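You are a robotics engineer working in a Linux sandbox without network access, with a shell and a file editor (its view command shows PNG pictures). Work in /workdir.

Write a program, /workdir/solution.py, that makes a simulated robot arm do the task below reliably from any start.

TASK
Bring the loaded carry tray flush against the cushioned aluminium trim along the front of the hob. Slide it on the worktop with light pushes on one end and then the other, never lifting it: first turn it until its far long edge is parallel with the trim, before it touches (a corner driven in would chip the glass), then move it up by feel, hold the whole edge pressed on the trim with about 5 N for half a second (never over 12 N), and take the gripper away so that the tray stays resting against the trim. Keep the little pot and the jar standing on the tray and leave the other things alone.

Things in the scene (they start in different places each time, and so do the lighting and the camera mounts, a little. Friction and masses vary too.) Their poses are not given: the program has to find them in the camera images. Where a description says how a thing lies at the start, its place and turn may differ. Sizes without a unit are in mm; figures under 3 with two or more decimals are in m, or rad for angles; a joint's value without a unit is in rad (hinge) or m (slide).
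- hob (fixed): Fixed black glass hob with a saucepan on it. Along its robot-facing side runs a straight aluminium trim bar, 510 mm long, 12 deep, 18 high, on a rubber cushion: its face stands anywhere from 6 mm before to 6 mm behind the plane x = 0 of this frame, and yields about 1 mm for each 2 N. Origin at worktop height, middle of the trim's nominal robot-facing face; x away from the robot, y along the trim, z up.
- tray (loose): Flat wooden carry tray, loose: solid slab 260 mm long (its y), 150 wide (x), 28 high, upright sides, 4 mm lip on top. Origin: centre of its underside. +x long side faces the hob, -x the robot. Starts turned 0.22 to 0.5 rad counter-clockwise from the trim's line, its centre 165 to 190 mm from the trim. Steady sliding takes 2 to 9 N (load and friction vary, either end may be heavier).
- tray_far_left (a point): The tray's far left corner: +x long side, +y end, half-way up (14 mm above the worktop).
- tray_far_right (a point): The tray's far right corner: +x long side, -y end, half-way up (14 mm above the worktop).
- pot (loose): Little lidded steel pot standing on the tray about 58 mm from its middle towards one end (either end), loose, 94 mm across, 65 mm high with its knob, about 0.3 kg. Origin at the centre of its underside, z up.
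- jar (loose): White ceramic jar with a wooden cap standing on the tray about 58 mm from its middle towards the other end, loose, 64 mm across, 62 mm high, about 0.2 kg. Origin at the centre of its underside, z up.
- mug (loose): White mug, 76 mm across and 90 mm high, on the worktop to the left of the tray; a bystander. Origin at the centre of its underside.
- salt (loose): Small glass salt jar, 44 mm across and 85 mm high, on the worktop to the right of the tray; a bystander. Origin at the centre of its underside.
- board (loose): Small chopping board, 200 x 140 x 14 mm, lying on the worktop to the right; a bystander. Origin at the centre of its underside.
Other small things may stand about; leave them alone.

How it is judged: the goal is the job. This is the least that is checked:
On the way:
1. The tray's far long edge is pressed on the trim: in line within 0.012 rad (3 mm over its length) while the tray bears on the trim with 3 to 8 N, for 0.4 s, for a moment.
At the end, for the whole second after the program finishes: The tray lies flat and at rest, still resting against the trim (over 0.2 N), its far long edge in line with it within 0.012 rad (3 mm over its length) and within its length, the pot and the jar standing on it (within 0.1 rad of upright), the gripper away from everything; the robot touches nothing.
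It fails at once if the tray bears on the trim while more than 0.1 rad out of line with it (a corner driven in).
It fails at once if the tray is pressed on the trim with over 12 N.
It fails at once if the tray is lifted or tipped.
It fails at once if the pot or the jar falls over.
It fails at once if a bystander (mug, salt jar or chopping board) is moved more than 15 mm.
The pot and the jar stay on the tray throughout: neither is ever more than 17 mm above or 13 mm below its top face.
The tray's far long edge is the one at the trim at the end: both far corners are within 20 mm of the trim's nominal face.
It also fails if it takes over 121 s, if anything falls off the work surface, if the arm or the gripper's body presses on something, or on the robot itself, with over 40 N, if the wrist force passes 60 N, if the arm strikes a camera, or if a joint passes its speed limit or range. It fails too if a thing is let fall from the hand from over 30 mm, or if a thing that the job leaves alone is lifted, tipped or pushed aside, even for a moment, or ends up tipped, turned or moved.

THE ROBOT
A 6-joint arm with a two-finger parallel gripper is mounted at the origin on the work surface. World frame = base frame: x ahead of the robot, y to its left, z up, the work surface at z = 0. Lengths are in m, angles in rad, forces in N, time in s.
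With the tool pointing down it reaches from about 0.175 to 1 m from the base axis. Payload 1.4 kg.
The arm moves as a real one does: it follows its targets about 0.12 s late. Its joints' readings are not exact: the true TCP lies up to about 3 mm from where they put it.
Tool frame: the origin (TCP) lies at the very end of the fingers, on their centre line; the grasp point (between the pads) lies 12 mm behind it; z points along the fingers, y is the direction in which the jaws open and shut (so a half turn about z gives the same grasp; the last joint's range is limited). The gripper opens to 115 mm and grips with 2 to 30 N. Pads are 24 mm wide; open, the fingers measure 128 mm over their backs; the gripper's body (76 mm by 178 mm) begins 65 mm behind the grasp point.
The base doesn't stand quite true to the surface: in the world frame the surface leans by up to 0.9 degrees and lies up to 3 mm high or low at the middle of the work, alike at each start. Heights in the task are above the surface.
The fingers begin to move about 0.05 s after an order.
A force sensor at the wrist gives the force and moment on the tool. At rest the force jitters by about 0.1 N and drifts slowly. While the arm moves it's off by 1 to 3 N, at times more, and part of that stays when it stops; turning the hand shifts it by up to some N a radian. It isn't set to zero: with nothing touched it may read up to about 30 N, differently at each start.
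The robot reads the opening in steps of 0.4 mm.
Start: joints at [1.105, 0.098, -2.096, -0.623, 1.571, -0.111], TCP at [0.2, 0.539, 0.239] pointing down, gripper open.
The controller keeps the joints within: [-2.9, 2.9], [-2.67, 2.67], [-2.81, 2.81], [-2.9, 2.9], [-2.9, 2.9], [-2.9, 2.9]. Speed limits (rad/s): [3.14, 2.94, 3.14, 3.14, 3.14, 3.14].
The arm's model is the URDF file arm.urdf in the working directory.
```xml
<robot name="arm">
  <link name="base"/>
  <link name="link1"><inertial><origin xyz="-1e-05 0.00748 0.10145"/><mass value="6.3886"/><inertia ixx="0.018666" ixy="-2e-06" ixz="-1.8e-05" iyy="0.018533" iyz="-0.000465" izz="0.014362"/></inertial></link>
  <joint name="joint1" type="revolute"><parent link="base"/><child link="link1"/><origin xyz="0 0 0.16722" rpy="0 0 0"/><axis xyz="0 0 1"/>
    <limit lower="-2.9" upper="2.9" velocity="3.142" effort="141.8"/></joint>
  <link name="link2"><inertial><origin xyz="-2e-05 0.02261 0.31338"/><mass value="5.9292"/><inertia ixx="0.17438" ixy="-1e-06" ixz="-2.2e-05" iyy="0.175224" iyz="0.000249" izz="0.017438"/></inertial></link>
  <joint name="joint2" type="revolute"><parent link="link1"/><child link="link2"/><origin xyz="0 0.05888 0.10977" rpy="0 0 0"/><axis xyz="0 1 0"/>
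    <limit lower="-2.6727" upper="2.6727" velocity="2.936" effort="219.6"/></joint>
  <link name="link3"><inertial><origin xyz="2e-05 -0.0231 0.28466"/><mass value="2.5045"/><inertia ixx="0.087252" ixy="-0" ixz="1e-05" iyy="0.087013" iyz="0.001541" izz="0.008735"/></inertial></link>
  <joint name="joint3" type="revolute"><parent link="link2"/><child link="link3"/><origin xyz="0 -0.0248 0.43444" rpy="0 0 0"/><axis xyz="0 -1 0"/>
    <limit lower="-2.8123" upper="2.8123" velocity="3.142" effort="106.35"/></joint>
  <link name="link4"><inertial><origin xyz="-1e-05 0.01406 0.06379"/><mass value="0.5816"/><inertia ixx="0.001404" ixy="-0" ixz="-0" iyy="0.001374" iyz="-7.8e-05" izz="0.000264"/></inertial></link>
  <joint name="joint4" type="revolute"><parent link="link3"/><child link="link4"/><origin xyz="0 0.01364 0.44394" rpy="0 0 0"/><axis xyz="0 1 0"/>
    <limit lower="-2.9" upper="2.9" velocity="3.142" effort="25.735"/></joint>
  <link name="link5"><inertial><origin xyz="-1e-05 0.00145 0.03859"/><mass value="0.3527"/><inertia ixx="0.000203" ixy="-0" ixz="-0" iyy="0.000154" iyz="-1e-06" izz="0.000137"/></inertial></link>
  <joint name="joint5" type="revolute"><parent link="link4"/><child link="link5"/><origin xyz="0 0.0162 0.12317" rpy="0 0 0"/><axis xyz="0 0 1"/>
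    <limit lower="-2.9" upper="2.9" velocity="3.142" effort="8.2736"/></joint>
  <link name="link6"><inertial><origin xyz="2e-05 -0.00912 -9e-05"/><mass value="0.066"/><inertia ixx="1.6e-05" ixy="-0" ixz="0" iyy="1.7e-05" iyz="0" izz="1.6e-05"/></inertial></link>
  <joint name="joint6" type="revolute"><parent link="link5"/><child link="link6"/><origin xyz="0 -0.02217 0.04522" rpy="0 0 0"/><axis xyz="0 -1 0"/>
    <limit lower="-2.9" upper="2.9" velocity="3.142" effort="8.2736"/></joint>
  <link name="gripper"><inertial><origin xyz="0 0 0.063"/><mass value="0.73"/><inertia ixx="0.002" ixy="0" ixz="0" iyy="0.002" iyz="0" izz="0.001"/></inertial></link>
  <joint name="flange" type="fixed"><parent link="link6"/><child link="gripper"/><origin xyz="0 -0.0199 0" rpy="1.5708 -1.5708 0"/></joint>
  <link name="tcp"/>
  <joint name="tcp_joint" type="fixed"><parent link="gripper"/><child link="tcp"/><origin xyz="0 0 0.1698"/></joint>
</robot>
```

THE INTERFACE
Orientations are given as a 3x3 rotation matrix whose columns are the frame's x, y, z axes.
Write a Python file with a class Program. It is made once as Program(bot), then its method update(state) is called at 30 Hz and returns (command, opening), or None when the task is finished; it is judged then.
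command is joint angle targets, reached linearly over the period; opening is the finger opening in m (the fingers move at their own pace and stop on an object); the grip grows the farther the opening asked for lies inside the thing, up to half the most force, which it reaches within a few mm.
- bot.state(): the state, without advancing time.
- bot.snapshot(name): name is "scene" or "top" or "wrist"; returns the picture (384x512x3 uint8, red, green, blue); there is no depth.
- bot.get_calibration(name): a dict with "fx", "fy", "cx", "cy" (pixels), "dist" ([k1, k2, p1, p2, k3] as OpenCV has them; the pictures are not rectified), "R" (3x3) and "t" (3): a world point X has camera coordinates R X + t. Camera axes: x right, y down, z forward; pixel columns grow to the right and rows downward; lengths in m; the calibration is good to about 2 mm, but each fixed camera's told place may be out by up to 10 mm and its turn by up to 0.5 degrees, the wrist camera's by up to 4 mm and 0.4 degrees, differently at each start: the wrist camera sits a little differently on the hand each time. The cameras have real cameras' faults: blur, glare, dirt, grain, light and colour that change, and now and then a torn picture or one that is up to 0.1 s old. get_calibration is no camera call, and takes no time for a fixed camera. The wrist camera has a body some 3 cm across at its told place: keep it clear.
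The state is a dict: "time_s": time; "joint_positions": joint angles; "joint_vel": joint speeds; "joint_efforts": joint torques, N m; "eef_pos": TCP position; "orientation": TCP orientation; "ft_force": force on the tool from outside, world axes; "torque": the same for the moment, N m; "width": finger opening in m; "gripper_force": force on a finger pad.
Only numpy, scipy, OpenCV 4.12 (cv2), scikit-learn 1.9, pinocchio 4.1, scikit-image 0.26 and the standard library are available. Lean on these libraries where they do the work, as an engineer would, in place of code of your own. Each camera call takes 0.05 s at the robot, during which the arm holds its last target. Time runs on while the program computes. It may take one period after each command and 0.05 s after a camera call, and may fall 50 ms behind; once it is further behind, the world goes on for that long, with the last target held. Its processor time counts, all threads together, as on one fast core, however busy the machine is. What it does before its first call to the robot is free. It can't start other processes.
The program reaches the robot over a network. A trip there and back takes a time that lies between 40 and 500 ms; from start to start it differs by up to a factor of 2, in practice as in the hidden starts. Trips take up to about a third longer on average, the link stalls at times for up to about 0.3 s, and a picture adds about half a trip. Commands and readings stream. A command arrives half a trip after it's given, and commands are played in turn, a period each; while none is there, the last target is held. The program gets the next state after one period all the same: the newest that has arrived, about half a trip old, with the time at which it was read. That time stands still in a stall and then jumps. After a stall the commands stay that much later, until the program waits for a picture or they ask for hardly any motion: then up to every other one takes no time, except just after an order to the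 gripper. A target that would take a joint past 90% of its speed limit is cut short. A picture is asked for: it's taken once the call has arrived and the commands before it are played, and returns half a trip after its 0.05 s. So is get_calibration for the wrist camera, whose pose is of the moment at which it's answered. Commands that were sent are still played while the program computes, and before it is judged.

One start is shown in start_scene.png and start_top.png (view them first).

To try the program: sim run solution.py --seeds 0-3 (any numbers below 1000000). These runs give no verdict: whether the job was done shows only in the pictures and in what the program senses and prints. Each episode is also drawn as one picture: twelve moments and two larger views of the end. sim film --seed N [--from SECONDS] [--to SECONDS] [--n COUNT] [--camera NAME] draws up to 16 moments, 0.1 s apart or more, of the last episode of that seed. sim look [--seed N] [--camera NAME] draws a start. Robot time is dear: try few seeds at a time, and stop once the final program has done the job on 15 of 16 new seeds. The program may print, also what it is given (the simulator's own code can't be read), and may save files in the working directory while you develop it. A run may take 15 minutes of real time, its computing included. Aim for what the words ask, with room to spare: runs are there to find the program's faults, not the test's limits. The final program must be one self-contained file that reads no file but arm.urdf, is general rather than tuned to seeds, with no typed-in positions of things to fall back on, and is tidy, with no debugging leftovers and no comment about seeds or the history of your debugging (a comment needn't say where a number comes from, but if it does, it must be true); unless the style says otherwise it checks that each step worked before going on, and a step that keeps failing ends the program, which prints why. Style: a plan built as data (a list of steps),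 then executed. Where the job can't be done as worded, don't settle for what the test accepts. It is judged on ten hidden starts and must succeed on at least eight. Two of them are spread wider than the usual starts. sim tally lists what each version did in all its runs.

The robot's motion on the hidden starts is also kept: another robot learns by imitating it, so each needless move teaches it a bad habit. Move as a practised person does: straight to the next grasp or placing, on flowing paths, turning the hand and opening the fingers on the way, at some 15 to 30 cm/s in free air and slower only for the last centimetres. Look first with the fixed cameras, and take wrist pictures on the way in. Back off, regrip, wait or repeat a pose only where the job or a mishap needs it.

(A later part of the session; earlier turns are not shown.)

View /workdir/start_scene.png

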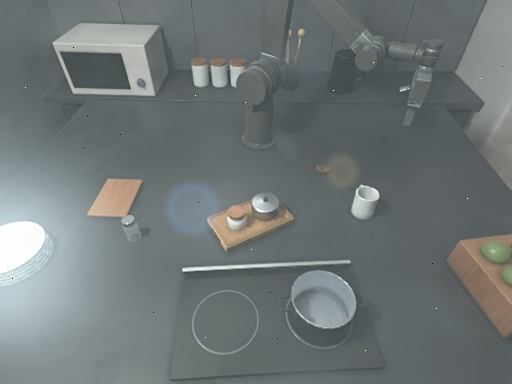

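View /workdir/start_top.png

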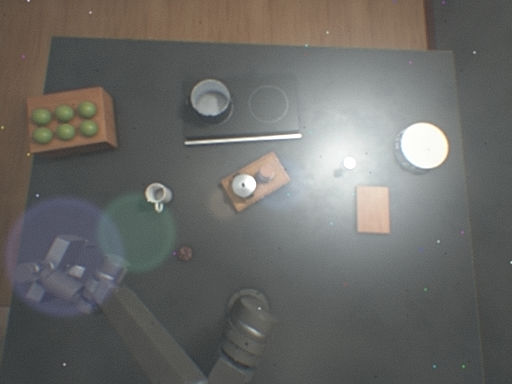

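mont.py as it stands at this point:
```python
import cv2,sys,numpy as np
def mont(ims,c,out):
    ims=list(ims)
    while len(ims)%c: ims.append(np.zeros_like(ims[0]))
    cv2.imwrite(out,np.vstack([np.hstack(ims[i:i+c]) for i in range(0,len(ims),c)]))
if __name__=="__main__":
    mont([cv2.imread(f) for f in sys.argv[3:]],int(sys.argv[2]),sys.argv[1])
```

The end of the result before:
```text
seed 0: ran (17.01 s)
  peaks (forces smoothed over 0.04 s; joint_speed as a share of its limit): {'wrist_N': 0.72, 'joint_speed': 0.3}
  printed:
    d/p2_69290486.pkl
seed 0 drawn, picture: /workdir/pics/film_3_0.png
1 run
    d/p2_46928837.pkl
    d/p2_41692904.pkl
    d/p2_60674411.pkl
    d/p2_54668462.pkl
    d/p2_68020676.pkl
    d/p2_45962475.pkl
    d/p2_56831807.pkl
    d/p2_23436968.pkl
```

```bash
cd /workdir; i=0; for n in 69290486 46928837 41692904 60674411 54668462 68020676 45962475 56831807 23436968; do mv d/p2_$n.pkl d/s$i.pkl; i=$((i+1)); done
cat > v.py <<'E'
import pickle,numpy as np,cv2
from mont import mont
np.set_printoptions(precision=3,suppress=True,linewidth=200)
D=[pickle.load(open(f'd/s{i}.pkl','rb')) for i in range(9)]
mont([d['hover'][0][...,::-1] for d in D],3,'a.png')
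cv2.imwrite('b.png',cv2.resize(D[0]['low'][0][...,::-1],None,fx=2,fy=2))
L=D[0]['log']
for st,p in L[::5]: print('%.2f'%st['time_s'],p,(st['eef_pos']-p)*1000,st['ft_force']-L[0][0]['ft_force'],st['torque']-L[0][0]['torque'])
E
python3 v.py
```

View /workdir/a.png

View /workdir/b.png

View /workdir/pics/film_3_0.png

```text
0.00 [0.199 0.538 0.237] [-0.009  0.015  0.001] [0. 0. 0.] [0. 0. 0.]
0.74 [0.201 0.536 0.237] [-1.647  2.858  0.159] [ 0.045  0.091 -0.108] [ 0.01   0.001 -0.001]
0.91 [0.208 0.523 0.236] [-8.921 15.505  0.899] [ 0.065 -0.049 -0.014] [ 0.002 -0.007 -0.003]
1.08 [0.223 0.497 0.235] [-23.144  39.903   1.518] [-0.21   0.627  0.016] [0.014 0.004 0.003]
1.25 [0.247 0.456 0.232] [-39.706  69.579   3.68 ] [-0.365  0.552  0.019] [0.021 0.038 0.013]
1.42 [0.276 0.404 0.229] [-55.615  97.401   5.828] [-0.311  0.535 -0.67 ] [ 0.005  0.034 -0.005]
1.59 [0.311 0.344 0.225] [-66.741 116.776   7.184] [0.074 1.056 0.679] [-0.017  0.059  0.012]
1.76 [0.346 0.282 0.221] [-73.291 127.85    8.062] [ 0.614  0.415 -0.431] [-0.059  0.095  0.013]
1.92 [0.379 0.223 0.218] [-76.647 133.358   8.73 ] [ 2.194 -0.379  1.036] [-0.081  0.122  0.026]
2.09 [0.408 0.173 0.215] [-68.648 119.06    8.107] [ 1.862 -0.878  0.563] [-0.123  0.165  0.015]
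2.24 [0.43  0.136 0.212] [-59.601 102.867   7.559] [ 2.406 -2.18   1.107] [-0.143  0.205  0.011]
2.42 [0.443 0.112 0.211] [-40.243  68.8     5.732] [ 2.338 -1.895  0.293] [-0.163  0.259  0.02 ]
2.59 [0.449 0.102 0.21 ] [-23.37   38.851   3.149] [ 1.787 -2.613  1.165] [-0.157  0.288  0.026]
2.74 [0.45 0.1  0.21] [-11.418  16.265   0.562] [ 2.711 -1.968  0.19 ] [-0.15   0.308  0.016]
2.92 [0.45 0.1  0.21] [-2.466  2.501  0.064] [ 3.046 -2.728  1.064] [-0.119  0.318  0.028]
3.63 [0.447 0.099 0.207] [3.139 1.548 3.222] [ 2.121 -2.396  0.964] [-0.121  0.315  0.038]
3.79 [0.435 0.093 0.195] [15.332  6.839 15.359] [ 2.34  -2.349  1.233] [-0.119  0.336  0.03 ]
3.94 [0.414 0.084 0.174] [34.221 15.063 33.328] [ 2.24  -1.983  0.885] [-0.112  0.306  0.037]
4.12 [0.391 0.074 0.151] [45.953 20.416 45.07 ] [ 2.581 -3.164  1.11 ] [-0.1    0.25   0.037]
4.29 [0.372 0.065 0.132] [45.957 20.342 45.576] [ 2.234 -2.251  1.05 ] [-0.101  0.19   0.016]
4.47 [0.362 0.061 0.122] [32.341 14.113 32.39 ] [ 2.412 -1.682 -0.303] [-0.125  0.125  0.016]
4.62 [0.36 0.06 0.12] [16.368  6.916 16.538] [ 2.371 -2.873 -0.079] [-0.121  0.077  0.007]
4.78 [0.36 0.06 0.12] [4.292 1.466 4.635] [ 2.152 -2.842 -0.378] [-0.131  0.028  0.01 ]
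4.95 [0.36 0.06 0.12] [0.559 0.045 0.537] [ 2.638 -2.28  -0.216] [-0.124 -0.008  0.004]
5.13 [0.36 0.06 0.12] [0.25  0.044 0.234] [ 2.326 -2.513 -0.084] [-0.123 -0.024  0.003]
5.28 [0.36 0.06 0.12] [0.142 0.04  0.152] [ 2.576 -2.459 -0.108] [-0.12  -0.002  0.016]
5.47 [0.36 0.06 0.12] [0.046 0.043 0.082] [ 2.499 -2.343 -0.025] [-0.114 -0.015  0.016]
5.63 [0.36 0.06 0.12] [0.05  0.043 0.087] [ 2.443 -2.433  0.037] [-0.119 -0.017  0.007]
5.78 [0.361 0.06  0.12 ] [-0.677 -0.419  0.015] [ 2.551 -2.439  0.193] [-0.114 -0.005  0.   ]
5.96 [0.365 0.063 0.12 ] [-4.579 -3.011 -0.014] [ 2.376 -2.248 -0.234] [-0.127 -0.018  0.009]
6.13 [0.373 0.068 0.12 ] [-12.71   -8.296  -0.457] [ 2.264 -2.534 -0.105] [-0.13  -0.009  0.006]
6.29 [0.384 0.076 0.12 ] [-20.779 -13.738  -0.492] [ 1.955 -2.983  0.15 ] [-0.122 -0.012  0.002]
6.47 [0.396 0.084 0.12 ] [-24.99  -16.778  -0.119] [ 1.913 -2.719  0.109] [-0.126 -0.014  0.009]
6.63 [0.407 0.092 0.12 ] [-25.432 -16.956  -0.14 ] [ 2.252 -2.433  0.014] [-0.114 -0.011  0.01 ]
6.80 [0.415 0.097 0.12 ] [-21.027 -14.017  -0.187] [ 2.228 -2.616 -0.05 ] [-0.128 -0.015  0.003]
6.97 [0.419 0.1   0.12 ] [-13.322  -8.962  -0.065] [ 2.374 -2.541  0.066] [-0.109 -0.019 -0.004]
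7.13 [0.42 0.1  0.12] [-5.413 -3.752  0.068] [ 2.28  -2.205  0.379] [-0.114 -0.011  0.013]
7.30 [0.42 0.1  0.12] [-1.113 -0.79   0.028] [ 2.653 -2.429 -0.14 ] [-0.121 -0.028 -0.008]
7.47 [0.42 0.1  0.12] [-0.178 -0.095  0.049] [ 2.518 -2.7   -0.032] [-0.111 -0.012  0.   ]
7.62 [0.42 0.1  0.12] [-0.208 -0.095  0.032] [ 2.474 -2.507 -0.263] [-0.121 -0.02  -0.005]
7.79 [0.42 0.1  0.12] [-0.021 -0.072  0.156] [ 2.653 -2.438 -0.173] [-0.12  -0.027  0.011]
7.95 [0.42 0.1  0.12] [ 0.021 -0.046  0.074] [ 2.655 -2.419 -0.067] [-0.118 -0.031  0.011]
8.12 [0.42 0.1  0.12] [-0.04   0.015 -0.024] [ 2.549 -2.463 -0.063] [-0.137 -0.029 -0.014]
8.84 [0.42  0.093 0.12 ] [0.454 7.337 0.006] [ 2.643 -2.523  0.032] [-0.129 -0.02   0.011]
9.01 [0.418 0.064 0.12 ] [ 2.259 36.452 -0.008] [ 2.582 -2.44  -0.053] [-0.134 -0.04   0.007]
9.18 [0.416 0.032 0.12 ] [ 4.284 61.241 -0.336] [ 2.636 -1.893  0.146] [-0.057 -0.02   0.004]
9.35 [0.415 0.02  0.12 ] [ 2.545 46.822 -0.744] [ 2.878 -2.114 -0.189] [-0.097 -0.013  0.006]
9.45 [0.415 0.02  0.12 ] [ 1.41  27.345 -0.545] [ 2.66  -2.553  0.571] [-0.134 -0.034  0.023]
9.68 [0.415 0.02  0.12 ] [-0.094  0.883 -0.262] [ 2.561 -3.358  0.342] [-0.169 -0.019 -0.005]
9.85 [0.415 0.02  0.12 ] [ 0.057  0.    -0.142] [ 2.652 -2.495  0.188] [-0.111 -0.018  0.003]
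10.02 [0.415 0.02  0.12 ] [ 0.073  0.006 -0.128] [ 2.342 -2.613  0.128] [-0.122 -0.014 -0.008]
10.18 [0.418 0.02  0.12 ] [-2.87   0.075 -0.068] [ 2.618 -2.549  0.113] [-0.12  -0.011  0.002]
10.33 [0.423 0.02  0.12 ] [-7.616  0.081 -0.008] [ 2.566 -2.49  -0.024] [-0.115 -0.015  0.   ]
10.51 [0.427 0.02  0.12 ] [-11.018   0.161   0.226] [ 2.343 -2.564  0.194] [-0.107  0.015  0.004]
10.67 [0.432 0.02  0.12 ] [-10.173   0.005   0.559] [ 2.901 -2.69   0.493] [-0.122 -0.031 -0.002]
10.85 [0.437 0.02  0.12 ] [-9.956  0.003 -0.014] [ 2.246 -2.62  -0.165] [-0.122 -0.018  0.002]
11.01 [0.442 0.02  0.12 ] [-10.239   0.008   0.002] [ 2.506 -2.519 -0.083] [-0.127 -0.005  0.008]
11.16 [0.446 0.02  0.12 ] [-10.69    0.003   0.038] [ 2.002 -2.273 -0.146] [-0.111 -0.007  0.019]
11.33 [0.451 0.02  0.12 ] [-10.493   0.      0.005] [ 2.106 -2.562 -0.122] [-0.126 -0.02   0.011]
11.51 [0.455 0.02  0.12 ] [-9.48   0.007 -0.004] [ 2.506 -2.453 -0.415] [-0.111 -0.022  0.014]
11.68 [0.456 0.02  0.12 ] [-5.434 -0.017 -0.009] [ 2.502 -2.664  0.448] [-0.122 -0.011  0.016]
11.85 [0.457 0.02  0.12 ] [-1.983 -0.027  0.007] [ 2.502 -2.669  0.161] [-0.123 -0.046 -0.003]
12.02 [0.458 0.02  0.12 ] [-1.921  0.005 -0.12 ] [ 2.643 -2.436 -0.204] [-0.119 -0.012 -0.003]
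12.17 [0.459 0.02  0.12 ] [-2.029  0.006  0.058] [ 2.504 -2.475 -0.137] [-0.12  -0.021  0.   ]
12.34 [0.459 0.02  0.12 ] [-1.834 -0.008  0.063] [ 2.543 -2.341 -0.01 ] [-0.109 -0.017  0.024]
12.52 [0.46 0.02 0.12] [-1.821 -0.014 -0.01 ] [ 2.566 -2.25  -0.163] [-0.121 -0.021 -0.001]
12.68 [0.461 0.02  0.12 ] [-1.805 -0.004 -0.001] [ 2.52  -2.403 -0.078] [-0.118 -0.024  0.016]
12.85 [0.462 0.02  0.12 ] [-1.805 -0.01  -0.005] [ 2.419 -2.366  0.088] [-0.121 -0.028  0.015]
13.01 [0.463 0.02  0.12 ] [-1.829 -0.01   0.008] [ 2.744 -2.647  0.147] [-0.125 -0.024 -0.007]
13.18 [0.463 0.02  0.12 ] [-1.793  0.     0.   ] [ 2.51 -2.3   0.1 ] [-0.119 -0.021  0.012]
13.34 [0.464 0.02  0.12 ] [-1.835 -0.014 -0.001] [ 2.405 -2.418  0.104] [-0.13  -0.013  0.017]
13.52 [0.465 0.02  0.12 ] [-1.8   -0.013 -0.005] [ 2.267 -2.181  0.204] [-0.121 -0.006 -0.001]
13.67 [0.466 0.02  0.12 ] [-1.881 -0.002 -0.002] [ 2.492 -2.435 -0.008] [-0.122 -0.007  0.016]
13.84 [0.467 0.02  0.12 ] [-1.842 -0.003 -0.003] [ 2.365 -2.535 -0.003] [-0.124 -0.022  0.005]
14.00 [0.468 0.02  0.12 ] [-1.868 -0.012  0.004] [ 2.432 -2.254  0.204] [-0.125 -0.027  0.002]
14.18 [0.468 0.02  0.12 ] [-1.84  -0.007  0.001] [ 2.271 -2.205  0.084] [-0.111 -0.017  0.002]
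14.35 [0.469 0.02  0.12 ] [-1.795 -0.016 -0.004] [ 2.391 -2.475  0.149] [-0.117 -0.004  0.01 ]
14.51 [0.47 0.02 0.12] [-1.677 -0.006 -0.006] [ 2.459 -2.298  0.302] [-0.121 -0.024  0.011]
14.67 [0.47 0.02 0.12] [-0.888  0.    -0.01 ] [ 2.404 -2.601  0.124] [-0.111 -0.01   0.005]
14.85 [0.47 0.02 0.12] [-0.035 -0.     0.001] [ 2.444 -2.605  0.037] [-0.116 -0.027  0.011]
15.00 [0.47 0.02 0.12] [ 0.04  -0.006 -0.016] [ 2.389 -2.514 -0.05 ] [-0.118 -0.006 -0.006]
15.18 [0.47 0.02 0.12] [ 0.04  -0.008 -0.011] [ 2.369 -2.377  0.035] [-0.131 -0.023  0.019]
15.34 [0.47 0.02 0.12] [ 0.045 -0.006 -0.019] [ 2.342 -2.466 -0.012] [-0.128 -0.003  0.013]
```

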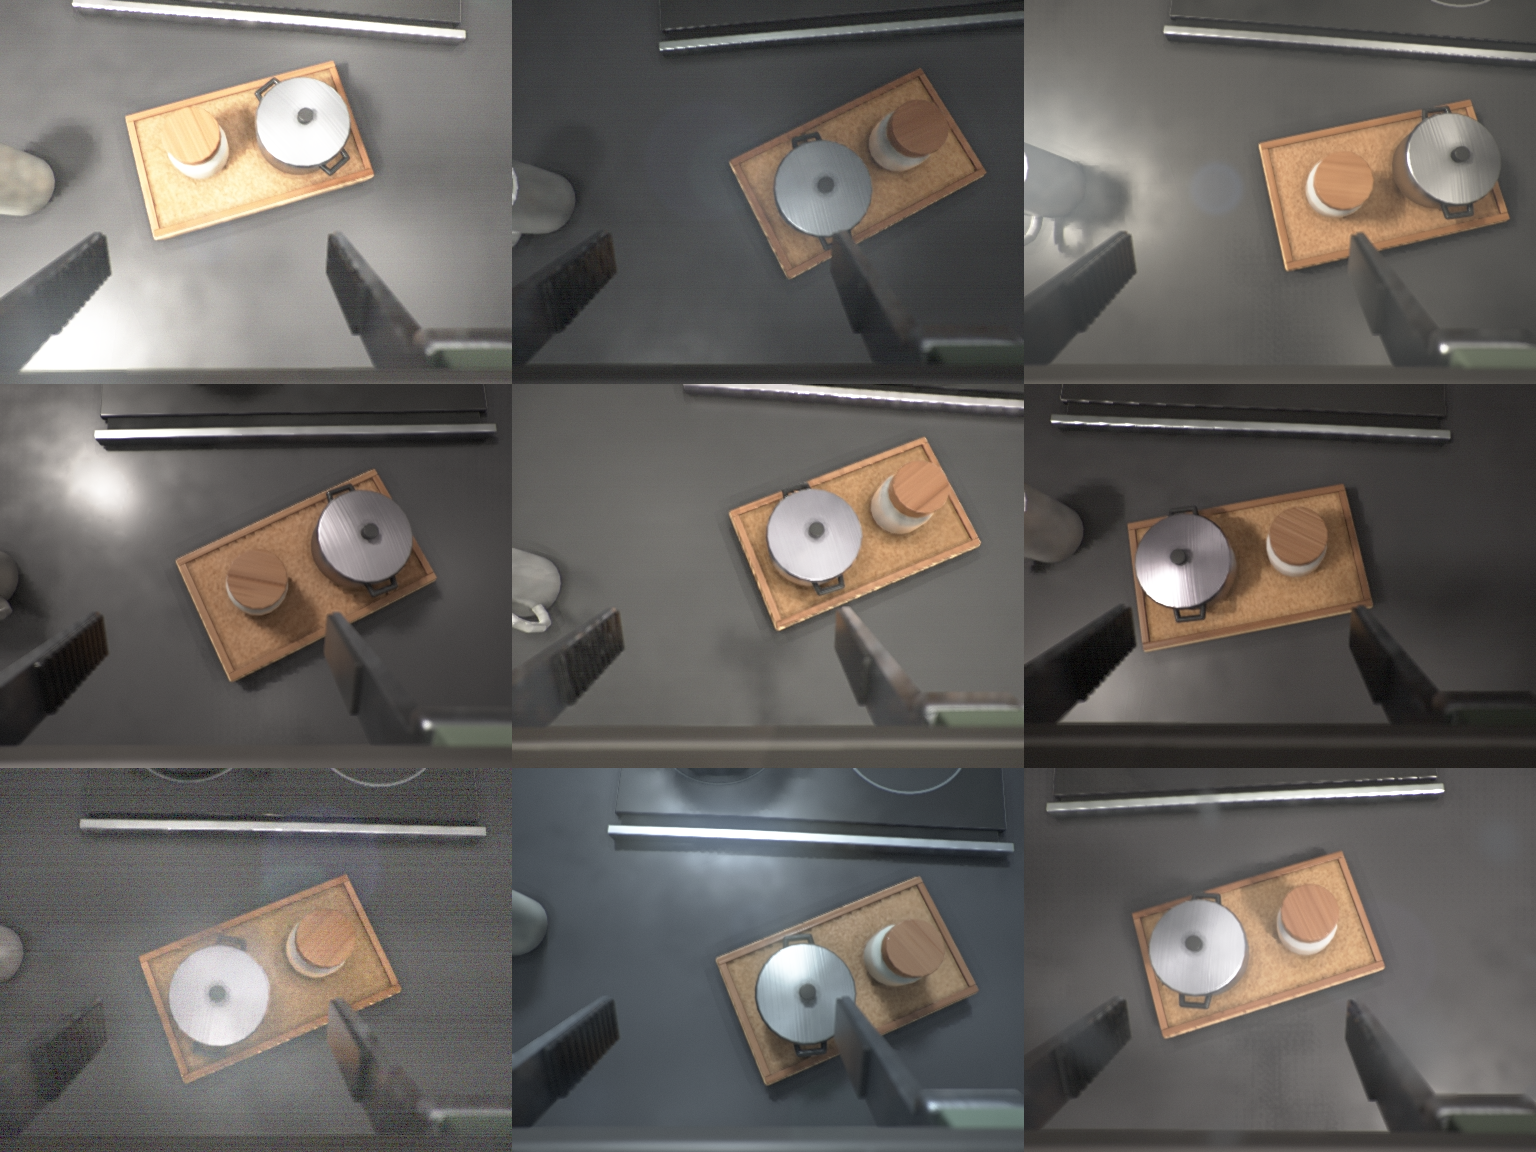

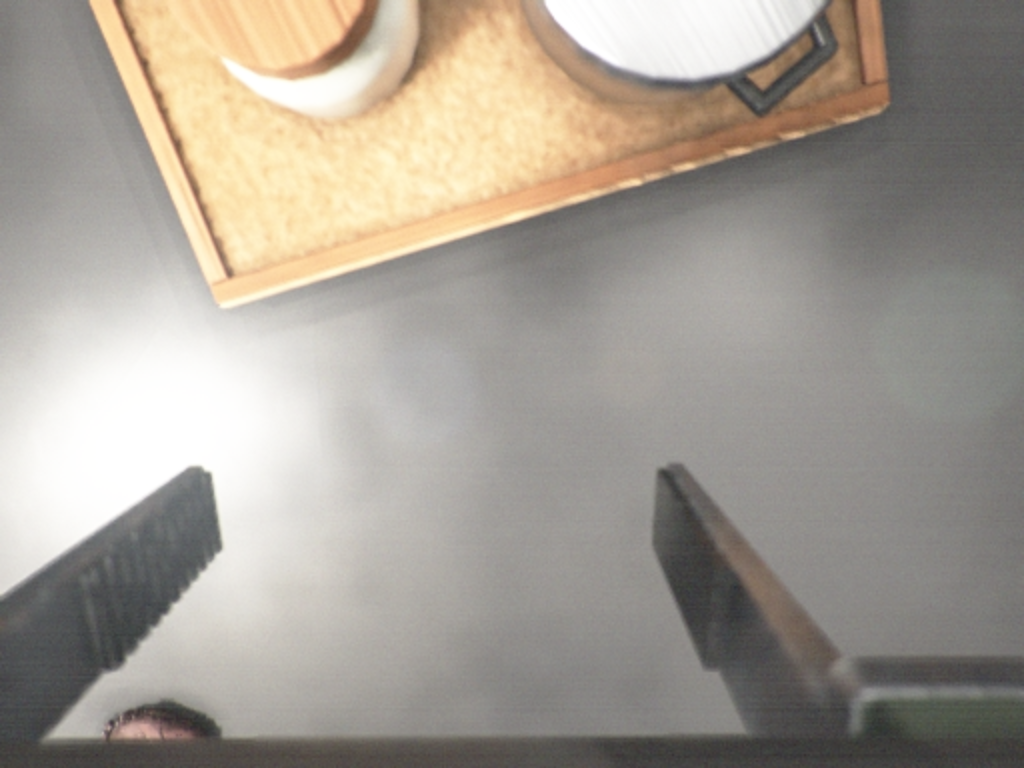

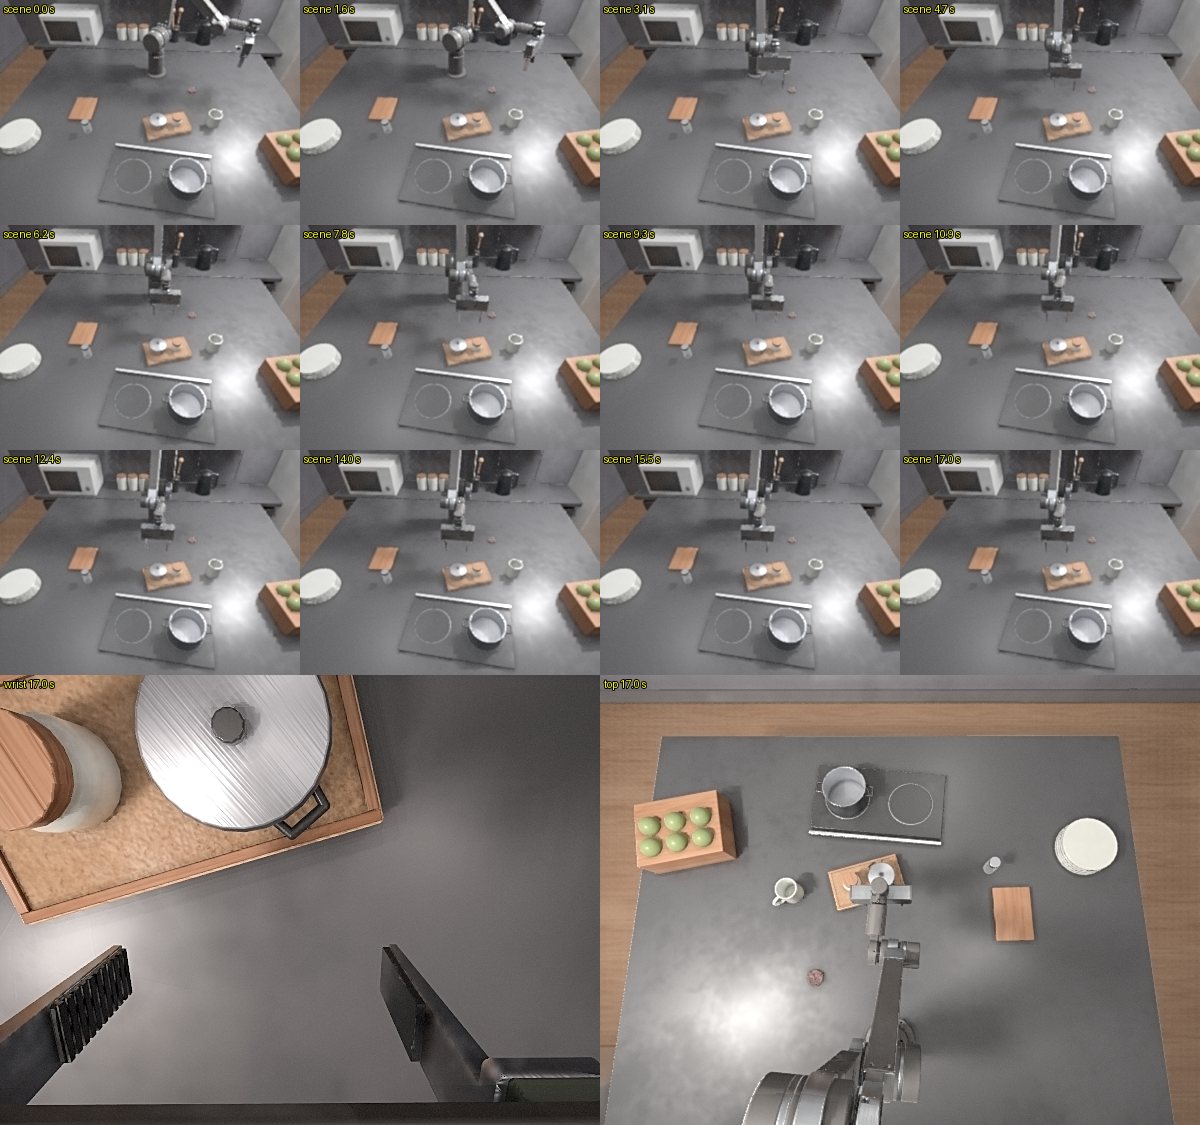

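```bash
cd /workdir; cat > v.py <<'E'
import pickle,numpy as np,cv2
from mont import mont
np.set_printoptions(precision=4,suppress=True,linewidth=200)
D=[pickle.load(open(f'd/s{i}.pkl','rb')) for i in range(9)]
ims=[]
for d,(x,y) in zip(D,[(400,0),(130,15),(125,5),(80,25),(420,0),(20,15),(70,30),(90,35),(15,10)]):
    ims.append(cv2.resize(d['hover'][0][y:y+56,x:x+84,::-1],None,fx=6,fy=6,interpolation=cv2.INTER_CUBIC))
    k,st=d['hover'][1:];R=st['orientation'];print(R.T@(-k['R'].T@k['t']-st['eef_pos']),k['fx'],d['scene'][2]['time_s']-d['top'][2]['time_s'])
mont(ims,3,'a.png')
mont([d[c][0][...,::-1] for c in('top','scene') for d in (D[0],D[7],D[8])],3,'b.png')
E
python3 v.py
```

View /workdir/a.png

View /workdir/b.png

```text
[ 0.0713  0.021  -0.1495] 311.04 0.32500000000000007
[ 0.0713  0.021  -0.1495] 311.04 0.3084
[ 0.0713  0.021  -0.1495] 311.04 0.3083
[ 0.0713  0.021  -0.1495] 311.04 0.3166
[ 0.0713  0.021  -0.1495] 311.04 0.4
[ 0.0713  0.021  -0.1495] 311.04 0.4417
[ 0.0713  0.021  -0.1495] 311.04 0.37500000000000006
[ 0.0713  0.021  -0.1495] 311.04 0.30839999999999995
[ 0.0713  0.021  -0.1495] 311.04 0.35
```

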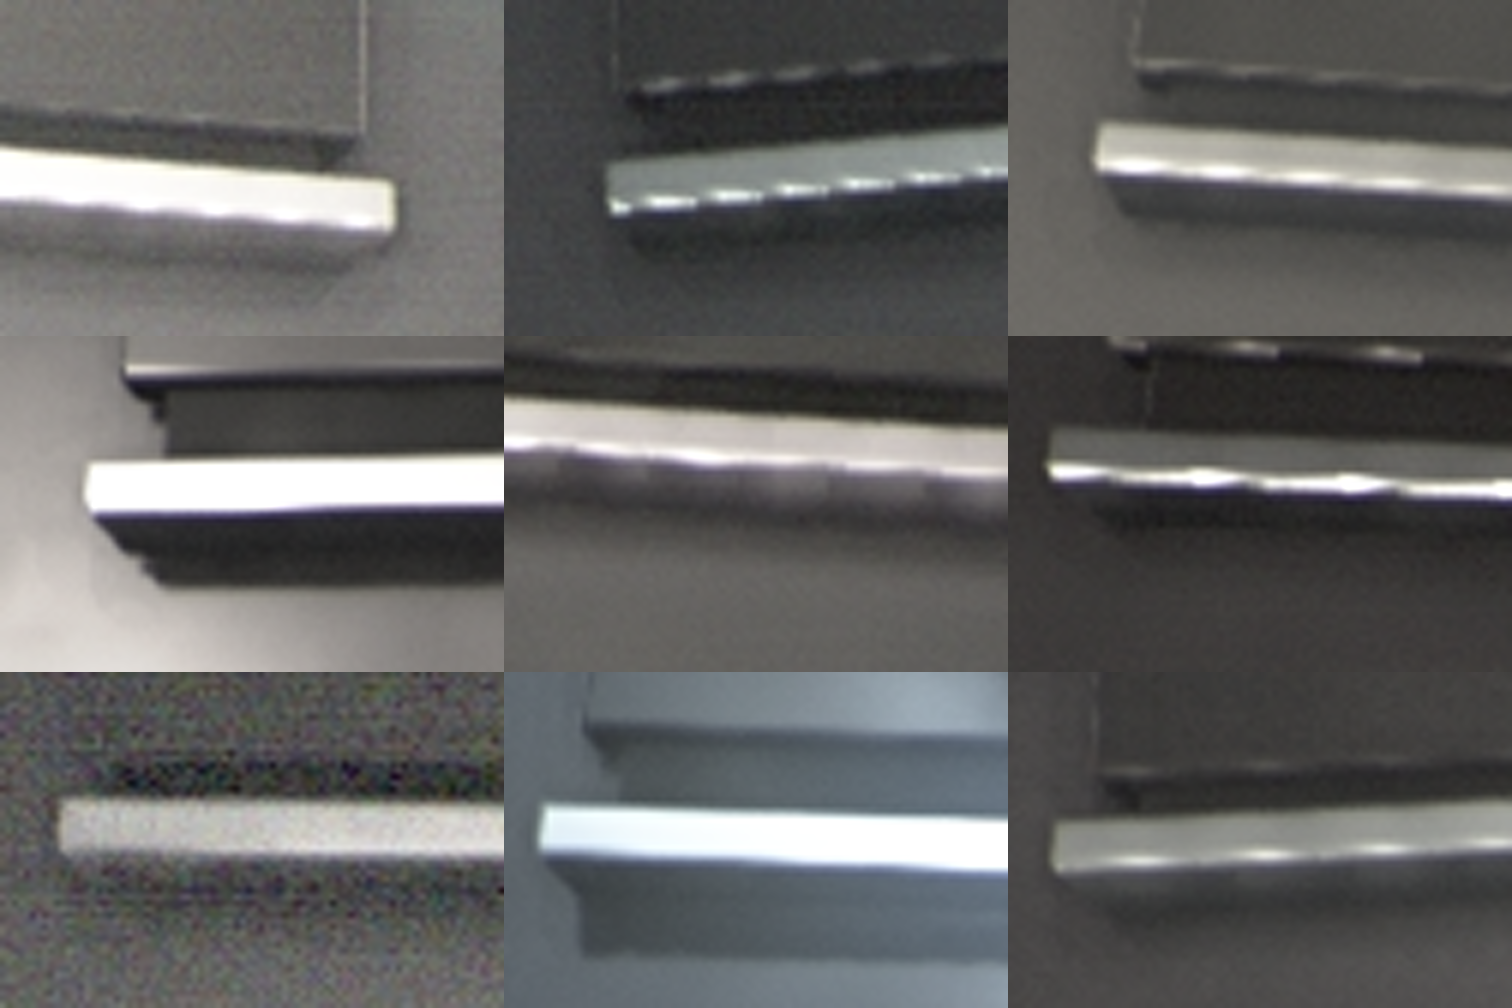

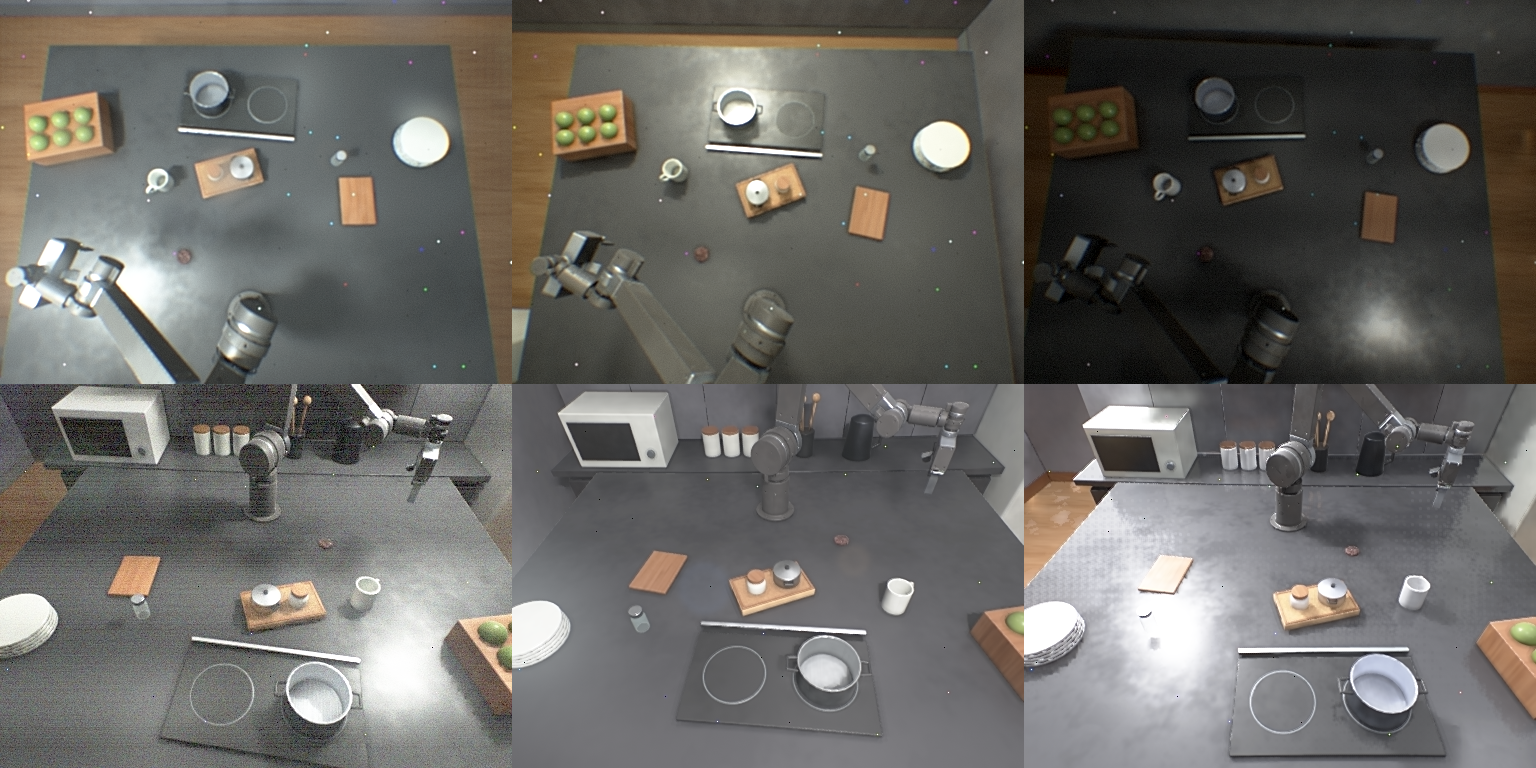

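```bash
cd /workdir; cat > vis.py <<'E'
from dataclasses import dataclass
import cv2
import numpy as np
from scipy.ndimage import gaussian_filter1d
from scipy.optimize import least_squares
cv2.setNumThreads(1)
TRAY_HALF = np.array([0.075, 0.130])
TRAY_TOP = 0.032
TRIM_HALF_LENGTH, TRIM_DEPTH, TRIM_TOP = 0.255, 0.012, 0.018

class StepFailed(Exception):
    pass

def rot2(angle):
    c, s = np.cos(angle), np.sin(angle)
    return np.array([[c, -s], [s, c]])

def to_world(pose, xy):
    return np.asarray(xy) @ rot2(pose[2]).T + pose[:2]

def to_local(pose, xy):
    return (np.asarray(xy) - pose[:2]) @ rot2(pose[2])

def lift(xy, height, plane=(0, 0, 0)):
    z = height + plane[0] + xy @ np.asarray(plane[1:], float)
    return np.concatenate([xy, z[..., None]], axis=-1)

class View:
    def __init__(self, image, cal):
        self.cal = cal
        self.R, self.t = np.asarray(cal["R"]), np.asarray(cal["t"])
        self.centre = -self.R.T @ self.t
        rgb = cv2.GaussianBlur(image.astype(np.float32), (0, 0), 0.6)
        self.grey = rgb.mean(axis=2)
        self.warmth = rgb[..., 0] - rgb[..., 2]
        self.warmth -= np.median((self.warmth / (self.grey + 5))[::4, ::4]) * self.grey

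    def project(self, points):
        cam = points @ self.R.T + self.t
        depth = np.maximum(cam[..., 2], 1e-3)
        x, y = np.clip(cam[..., 0] / depth, -1.2, 1.2), np.clip(cam[..., 1] / depth, -0.9, 0.9)
        k1, k2, p1, p2, k3 = self.cal["dist"]
        r2 = x * x + y * y
        gain = 1 + r2 * (k1 + r2 * (k2 + r2 * k3))
        u = (x * gain + 2 * p1 * x * y + p2 * (r2 + 2 * x * x)) * self.cal["fx"] + self.cal["cx"]
        v = (y * gain + 2 * p2 * x * y + p1 * (r2 + 2 * y * y)) * self.cal["fy"] + self.cal["cy"]
        return u.astype(np.float32), v.astype(np.float32)

    def sample(self, channel, points):
        return cv2.remap(channel, *self.project(points), cv2.INTER_LINEAR, borderValue=float("nan"))

CELL = 0.004
GRID = np.stack(np.meshgrid(np.arange(0.2, 1.0, CELL), np.arange(-0.6, 0.6, CELL), indexing="ij"), -1)

def box_sum(image, size):
    n = 2 * np.round(np.asarray(size) / CELL / 2 - 0.5).astype(int) + 1
    return cv2.boxFilter(image, -1, (int(n[1]), int(n[0])), normalize=False, borderType=cv2.BORDER_CONSTANT), n.prod()

def best_match(evidence, yaws, score):
    rows, cols = evidence.shape
    best = (-np.inf, None)
    for yaw in yaws:
        turn = cv2.getRotationMatrix2D((cols / 2, rows / 2), -np.degrees(yaw), 1)
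        _, value, _, at = cv2.minMaxLoc(score(cv2.warpAffine(evidence, turn, (cols, rows))))
        if value > best[0]:
            col, row = cv2.invertAffineTransform(turn) @ [*at, 1]
            best = (value, np.array([*(GRID[0, 0] + CELL * np.array([row, col])), yaw]))
    return best

def find_trim(view):
    level = np.log(view.sample(view.grey, lift(GRID, TRIM_TOP)) + 10)
    ridge = level - np.maximum(np.roll(level, 4, 0), np.roll(level, -4, 0))
    evidence = np.clip(np.nan_to_num(ridge) / 0.3, 0, None)
    def score(image):
        total, area = box_sum(image, (TRIM_DEPTH, 2 * TRIM_HALF_LENGTH))
        return total / np.float32(area)
    value, pose = best_match(np.tanh(evidence), np.arange(-0.5, 0.5, 0.015), score)
    pose[:2] = to_world(pose, [-TRIM_DEPTH / 2, 0])
    return value, pose

def find_tray(view, trim):
    points = lift(GRID, TRAY_TOP)
    wood = view.sample(view.warmth, points) / (view.sample(view.grey, points) + 10)
    evidence = np.clip(np.nan_to_num(wood) / 0.25, 0, 1)
    local = to_local(trim, GRID)
    evidence *= (local[..., 0] < 0) & (local[..., 0] > -0.42) & (np.abs(local[..., 1]) < 0.33)
    def score(image):
        (inner, a), (whole, b), (outer, c) = (box_sum(image, 2 * TRAY_HALF + m) for m in (-0.04, 0, 0.04))
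        return (whole - inner) / np.float32(b - a) - (outer - whole) / np.float32(c - b)
    return best_match(evidence, trim[2] + np.arange(-0.3, 0.9, 0.03), score)

def find_edges(view, channel, xy, normal, height, plane, reach):
    """Points where `channel` falls most steeply along `normal`, as rays from the camera."""
    step = 0.0005
    offsets = np.arange(-reach - 0.003, reach + 0.003, step)
    line = xy[:, None] + offsets[None, :, None] * normal[:, None]
    side = (normal @ rot2(np.pi / 2))[:, None]
    profile = np.mean([view.sample(channel, lift(line + s * side, height[:, None], plane)) for s in (-0.002, 0, 0.002)], axis=0)
    fall = -gaussian_filter1d(profile, 1.5, axis=1, order=1)[:, 5:-5]
    seen = np.isfinite(fall).all(axis=1)
    fall = np.nan_to_num(fall)
    rows = np.arange(len(xy))
    peak = fall[:, 1:-1].argmax(axis=1) + 1
    a, b, c = (fall[rows, peak + k] for k in (-1, 0, 1))
    shift = offsets[peak + 5] + step * np.clip((c - a) / (2 * (2 * b - a - c) + 1e-9), -1, 1)
    if seen.any():
        seen &= b > 0.25 * np.median(b[seen])
    return lift(xy + shift[:, None] * normal, height, plane) - view.centre, seen

def tray_outline(view, tray):
    eye = to_local(tray, view.centre[:2])
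    out = []
    for axis in (0, 1):
        for sign in (-1, 1):
            normal = sign * np.eye(2)[axis]
            height = 0.001 if sign * eye[axis] > TRAY_HALF[axis] else TRAY_TOP
            for s in np.arange(0.008 - TRAY_HALF[1 - axis], TRAY_HALF[1 - axis] - 0.007, 0.005):
                out.append([*(normal * TRAY_HALF + s * np.eye(2)[1 - axis]), *normal, height])
    return np.array(out)

def trim_outline():
    along = np.arange(0.02 - TRIM_HALF_LENGTH, TRIM_HALF_LENGTH - 0.02, 0.006)
    out = [[x, y, n, 0, TRIM_TOP] for x, n in ((0, -1), (TRIM_DEPTH, 1)) for y in along]
    out += [[x, n * TRIM_HALF_LENGTH, 0, n, TRIM_TOP] for n in (-1, 1) for x in (0.004, 0.006, 0.008)]
    return np.array(out)

def misfit(view, outline, rays, pose, plane):
    up = np.array([-plane[1], -plane[2], 1])
    hit = view.centre + rays * ((outline[:, 4] + plane[0] - view.centre @ up) / (rays @ up))[:, None]
    return np.sum((to_local(pose, hit[:, :2]) - outline[:, :2]) * outline[:, 2:4], axis=1)

def fit(view, things, plane, sig, reaches=(0.012, 0.004)):
    """things: list of (channel, outline, pose)"""
    x = np.concatenate([plane] + [t[2] for t in things]); plane0=np.array(plane,float)
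    ref = things[0][2][:2]
    for reach in reaches:
        found = []
        for i, (channel, o, _) in enumerate(things):
            pose = x[3 + 3 * i:6 + 3 * i]
            rays, seen = find_edges(view, channel, to_world(pose, o[:, :2]), o[:, 2:4] @ rot2(pose[2]).T, o[:, 4], x[:3], reach)
            found.append((o[seen], rays[seen]))
        x0 = x.copy()
        def parts(x):
            return [misfit(view, o, r, x[3 + 3 * i:6 + 3 * i], x[:3]) / 0.0005 for i, (o, r) in enumerate(found)]
        def res(x):
            d = x[:3] - plane0
            return np.concatenate(parts(x) + [np.array([d[0] + d[1:] @ ref, d[1], d[2]]) / sig, (x - x0)[3:] / 0.05])
        x = least_squares(res, x, loss="soft_l1" if reach > 0.005 else "cauchy", x_scale=0.01, max_nfev=20, ftol=1e-4).x
    return x, [(int((np.abs(r) < 2).sum()), len(r), round(float(np.median(np.abs(r))) * .5, 2)) for r in parts(x)], found
E
cat > t.py <<'E'
import pickle,time
from vis import *
from mont import mont
np.set_printoptions(precision=4,suppress=True,linewidth=200)
ims=[]
for i in range(9):
    d=pickle.load(open(f'd/s{i}.pkl','rb')); print('seed',i)
    for c in('top','scene','hover'):
        t0=time.process_time()
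        v=View(*d[c][:2]); a,trim=find_trim(v); b,tray=find_tray(v,trim); t1=time.process_time()
        print(' ',c,'%.2f %.2f'%(a,b),trim,tray,to_local(trim,tray[:2]),'%.3f'%(t1-t0))
    x,q,found=fit(v,[(v.warmth,tray_outline(v,tray),tray),(v.grey,trim_outline(),trim)],np.zeros(3),np.array([.004,.01,.01]))
    print('    fit z %.4f'%(x[0]+x[1:3]@x[3:5]),x[1:3],x[6:],x[3:6],to_local(x[6:],x[3:5]),q,'%.3f'%(time.process_time()-t1))
    im=d[c][0][...,::-1].copy()
    for o,r in found:
        for u,w in zip(*v.project(r+v.centre)): cv2.circle(im,(int(round(u)),int(round(w))),1,(0,255,0),-1)
    ims.append(im)
mont(ims,3,'a.png')
E
python3 t.py
```

View /workdir/a.png

```text
seed 0
  top 0.93 0.48 [ 0.7446  0.0626 -0.095 ] [0.5795 0.0856 0.235 ] [-0.1665  0.0073] 0.058
  scene 0.88 0.45 [ 0.7199  0.0569 -0.095 ] [0.5731 0.0923 0.325 ] [-0.1495  0.0213] 0.052
  hover 0.64 0.75 [ 0.7283 -0.0263 -0.08  ] [0.5658 0.0901 0.28  ] [-0.1713  0.103 ] 0.056
    fit z -0.0013 [0.0156 0.0132] [ 0.7276 -0.0263 -0.0821] [0.5643 0.09   0.2853] [-0.1723  0.1025] [(150, 152, 0.13), (117, 134, 0.32)] 0.020
seed 1
  top 0.91 0.58 [ 0.7087 -0.0269  0.085 ] [ 0.5317 -0.0148  0.445 ] [-0.1753  0.027 ] 0.053
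  scene 0.81 0.54 [ 0.7226 -0.04    0.1   ] [ 0.5534 -0.032   0.46  ] [-0.1676  0.0248] 0.053
  hover 0.87 0.85 [ 0.7146 -0.0006  0.1   ] [ 0.5398 -0.0231  0.49  ] [-0.1762 -0.0049] 0.052
    fit z -0.0037 [-0.003  -0.0152] [ 0.7193 -0.0002  0.0851] [ 0.5387 -0.0232  0.4695] [-0.1819 -0.0076] [(144, 147, 0.23), (154, 154, 0.2)] 0.018
seed 2
  top 0.94 0.47 [ 0.7127 -0.0211 -0.08  ] [ 0.5471 -0.0428  0.19  ] [-0.1633 -0.0348] 0.052
  scene 0.88 0.46 [ 0.697  -0.0158 -0.08  ] [ 0.5566 -0.0261  0.22  ] [-0.1391 -0.0215] 0.056
  hover 0.82 0.73 [ 0.697  -0.0158 -0.08  ] [ 0.5224 -0.0378  0.22  ] [-0.1723 -0.0359] 0.055
    fit z -0.0044 [-0.0298 -0.0072] [ 0.7061 -0.0171 -0.0887] [ 0.5234 -0.0367  0.2164] [-0.1803 -0.0357] [(120, 128, 0.07), (159, 159, 0.13)] 0.019
seed 3
  top 0.88 0.50 [0.6938 0.0103 0.025 ] [0.5237 0.0145 0.415 ] [-0.1699  0.0084] 0.058
  scene 0.91 0.43 [0.6938 0.0249 0.01  ] [0.5542 0.023  0.43  ] [-0.1395 -0.0005] 0.055
  hover 0.95 0.73 [0.6937 0.0289 0.01  ] [0.5178 0.0218 0.46  ] [-0.176  -0.0054] 0.055
    fit z -0.0008 [-0.0005 -0.0021] [0.6946 0.0332 0.017 ] [0.5171 0.0234 0.4483] [-0.1777 -0.0068] [(136, 137, 0.11), (161, 164, 0.21)] 0.018
seed 4
  top 0.92 0.49 [ 0.7324 -0.0649 -0.095 ] [ 0.5644 -0.0187  0.385 ] [-0.1716  0.03  ] 0.053
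  scene 0.80 0.49 [ 0.7331 -0.0668 -0.08  ] [ 0.5731 -0.019   0.37  ] [-0.1633  0.0349] 0.053
  hover 0.59 0.05 [0.321  0.1012 0.01  ] [0.2513 0.0685 0.01  ] [-0.07  -0.032] 0.053
    fit z -0.0926 [ 0.2904 -0.1117] [0.2934 0.1004 0.0476] [0.2229 0.0647 0.0482] [-0.0722 -0.0324] [(24, 49, 1.02), (129, 158, 0.41)] 0.027
seed 5
  top 0.90 0.57 [ 0.6941  0.1168 -0.035 ] [0.5147 0.1149 0.175 ] [-0.1793 -0.0082] 0.055
  scene 0.87 0.44 [ 0.6899  0.1089 -0.035 ] [0.5451 0.1071 0.205 ] [-0.1447 -0.0069] 0.056
  hover 0.94 0.73 [ 0.7001  0.1191 -0.05  ] [0.5248 0.1159 0.19  ] [-0.1749 -0.012 ] 0.057
    fit z -0.0030 [0.0219 0.0094] [ 0.6995  0.1175 -0.0362] [0.5229 0.1172 0.1928] [-0.1765 -0.0067] [(144, 147, 0.08), (163, 164, 0.19)] 0.021
seed 6
  top 0.94 0.49 [ 0.6709  0.0426 -0.02  ] [0.4919 0.062  0.31  ] [-0.1793  0.0158] 0.054
  scene 0.83 0.47 [ 0.6749  0.0425 -0.02  ] [0.52  0.066 0.4  ] [-0.1553  0.0204] 0.054
  hover 0.92 0.74 [ 0.6749  0.0465 -0.02  ] [0.4947 0.0641 0.4   ] [-0.1805  0.014 ] 0.055
    fit z -0.0014 [ 0.0093 -0.    ] [ 0.6767  0.0447 -0.0203] [0.494  0.0653 0.3929] [-0.1831  0.0169] [(147, 147, 0.18), (161, 164, 0.15)] 0.022
seed 7
  top 0.87 0.49 [ 0.6591  0.0211 -0.05  ] [ 0.4918 -0.0145  0.28  ] [-0.1654 -0.0439] 0.055
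  scene 0.91 0.47 [ 0.6522  0.0327 -0.065 ] [0.5175 0.0011 0.385 ] [-0.1324 -0.0402] 0.055
  hover 0.95 0.82 [ 0.6635  0.0289 -0.05  ] [ 0.4939 -0.0058  0.4   ] [-0.1677 -0.0431] 0.054
    fit z -0.0005 [0.0006 0.0022] [ 0.663   0.0294 -0.0472] [ 0.4929 -0.0083  0.3973] [-0.1682 -0.0457] [(142, 142, 0.09), (161, 164, 0.31)] 0.016
seed 8
  top 0.93 0.48 [0.7201 0.1108 0.055 ] [0.5427 0.1073 0.325 ] [-0.1773  0.0063] 0.055
  scene 0.86 0.49 [0.7279 0.1152 0.055 ] [0.5763 0.1057 0.295 ] [-0.1519 -0.0012] 0.056
  hover 0.95 0.79 [0.7194 0.1228 0.055 ] [0.5333 0.1093 0.295 ] [-0.1866 -0.0032] 0.054
    fit z -0.0028 [0.0099 0.0003] [0.7198 0.127  0.0542] [0.5329 0.1073 0.307 ] [-0.1877 -0.0096] [(149, 149, 0.06), (149, 164, 0.16)] 0.021
```

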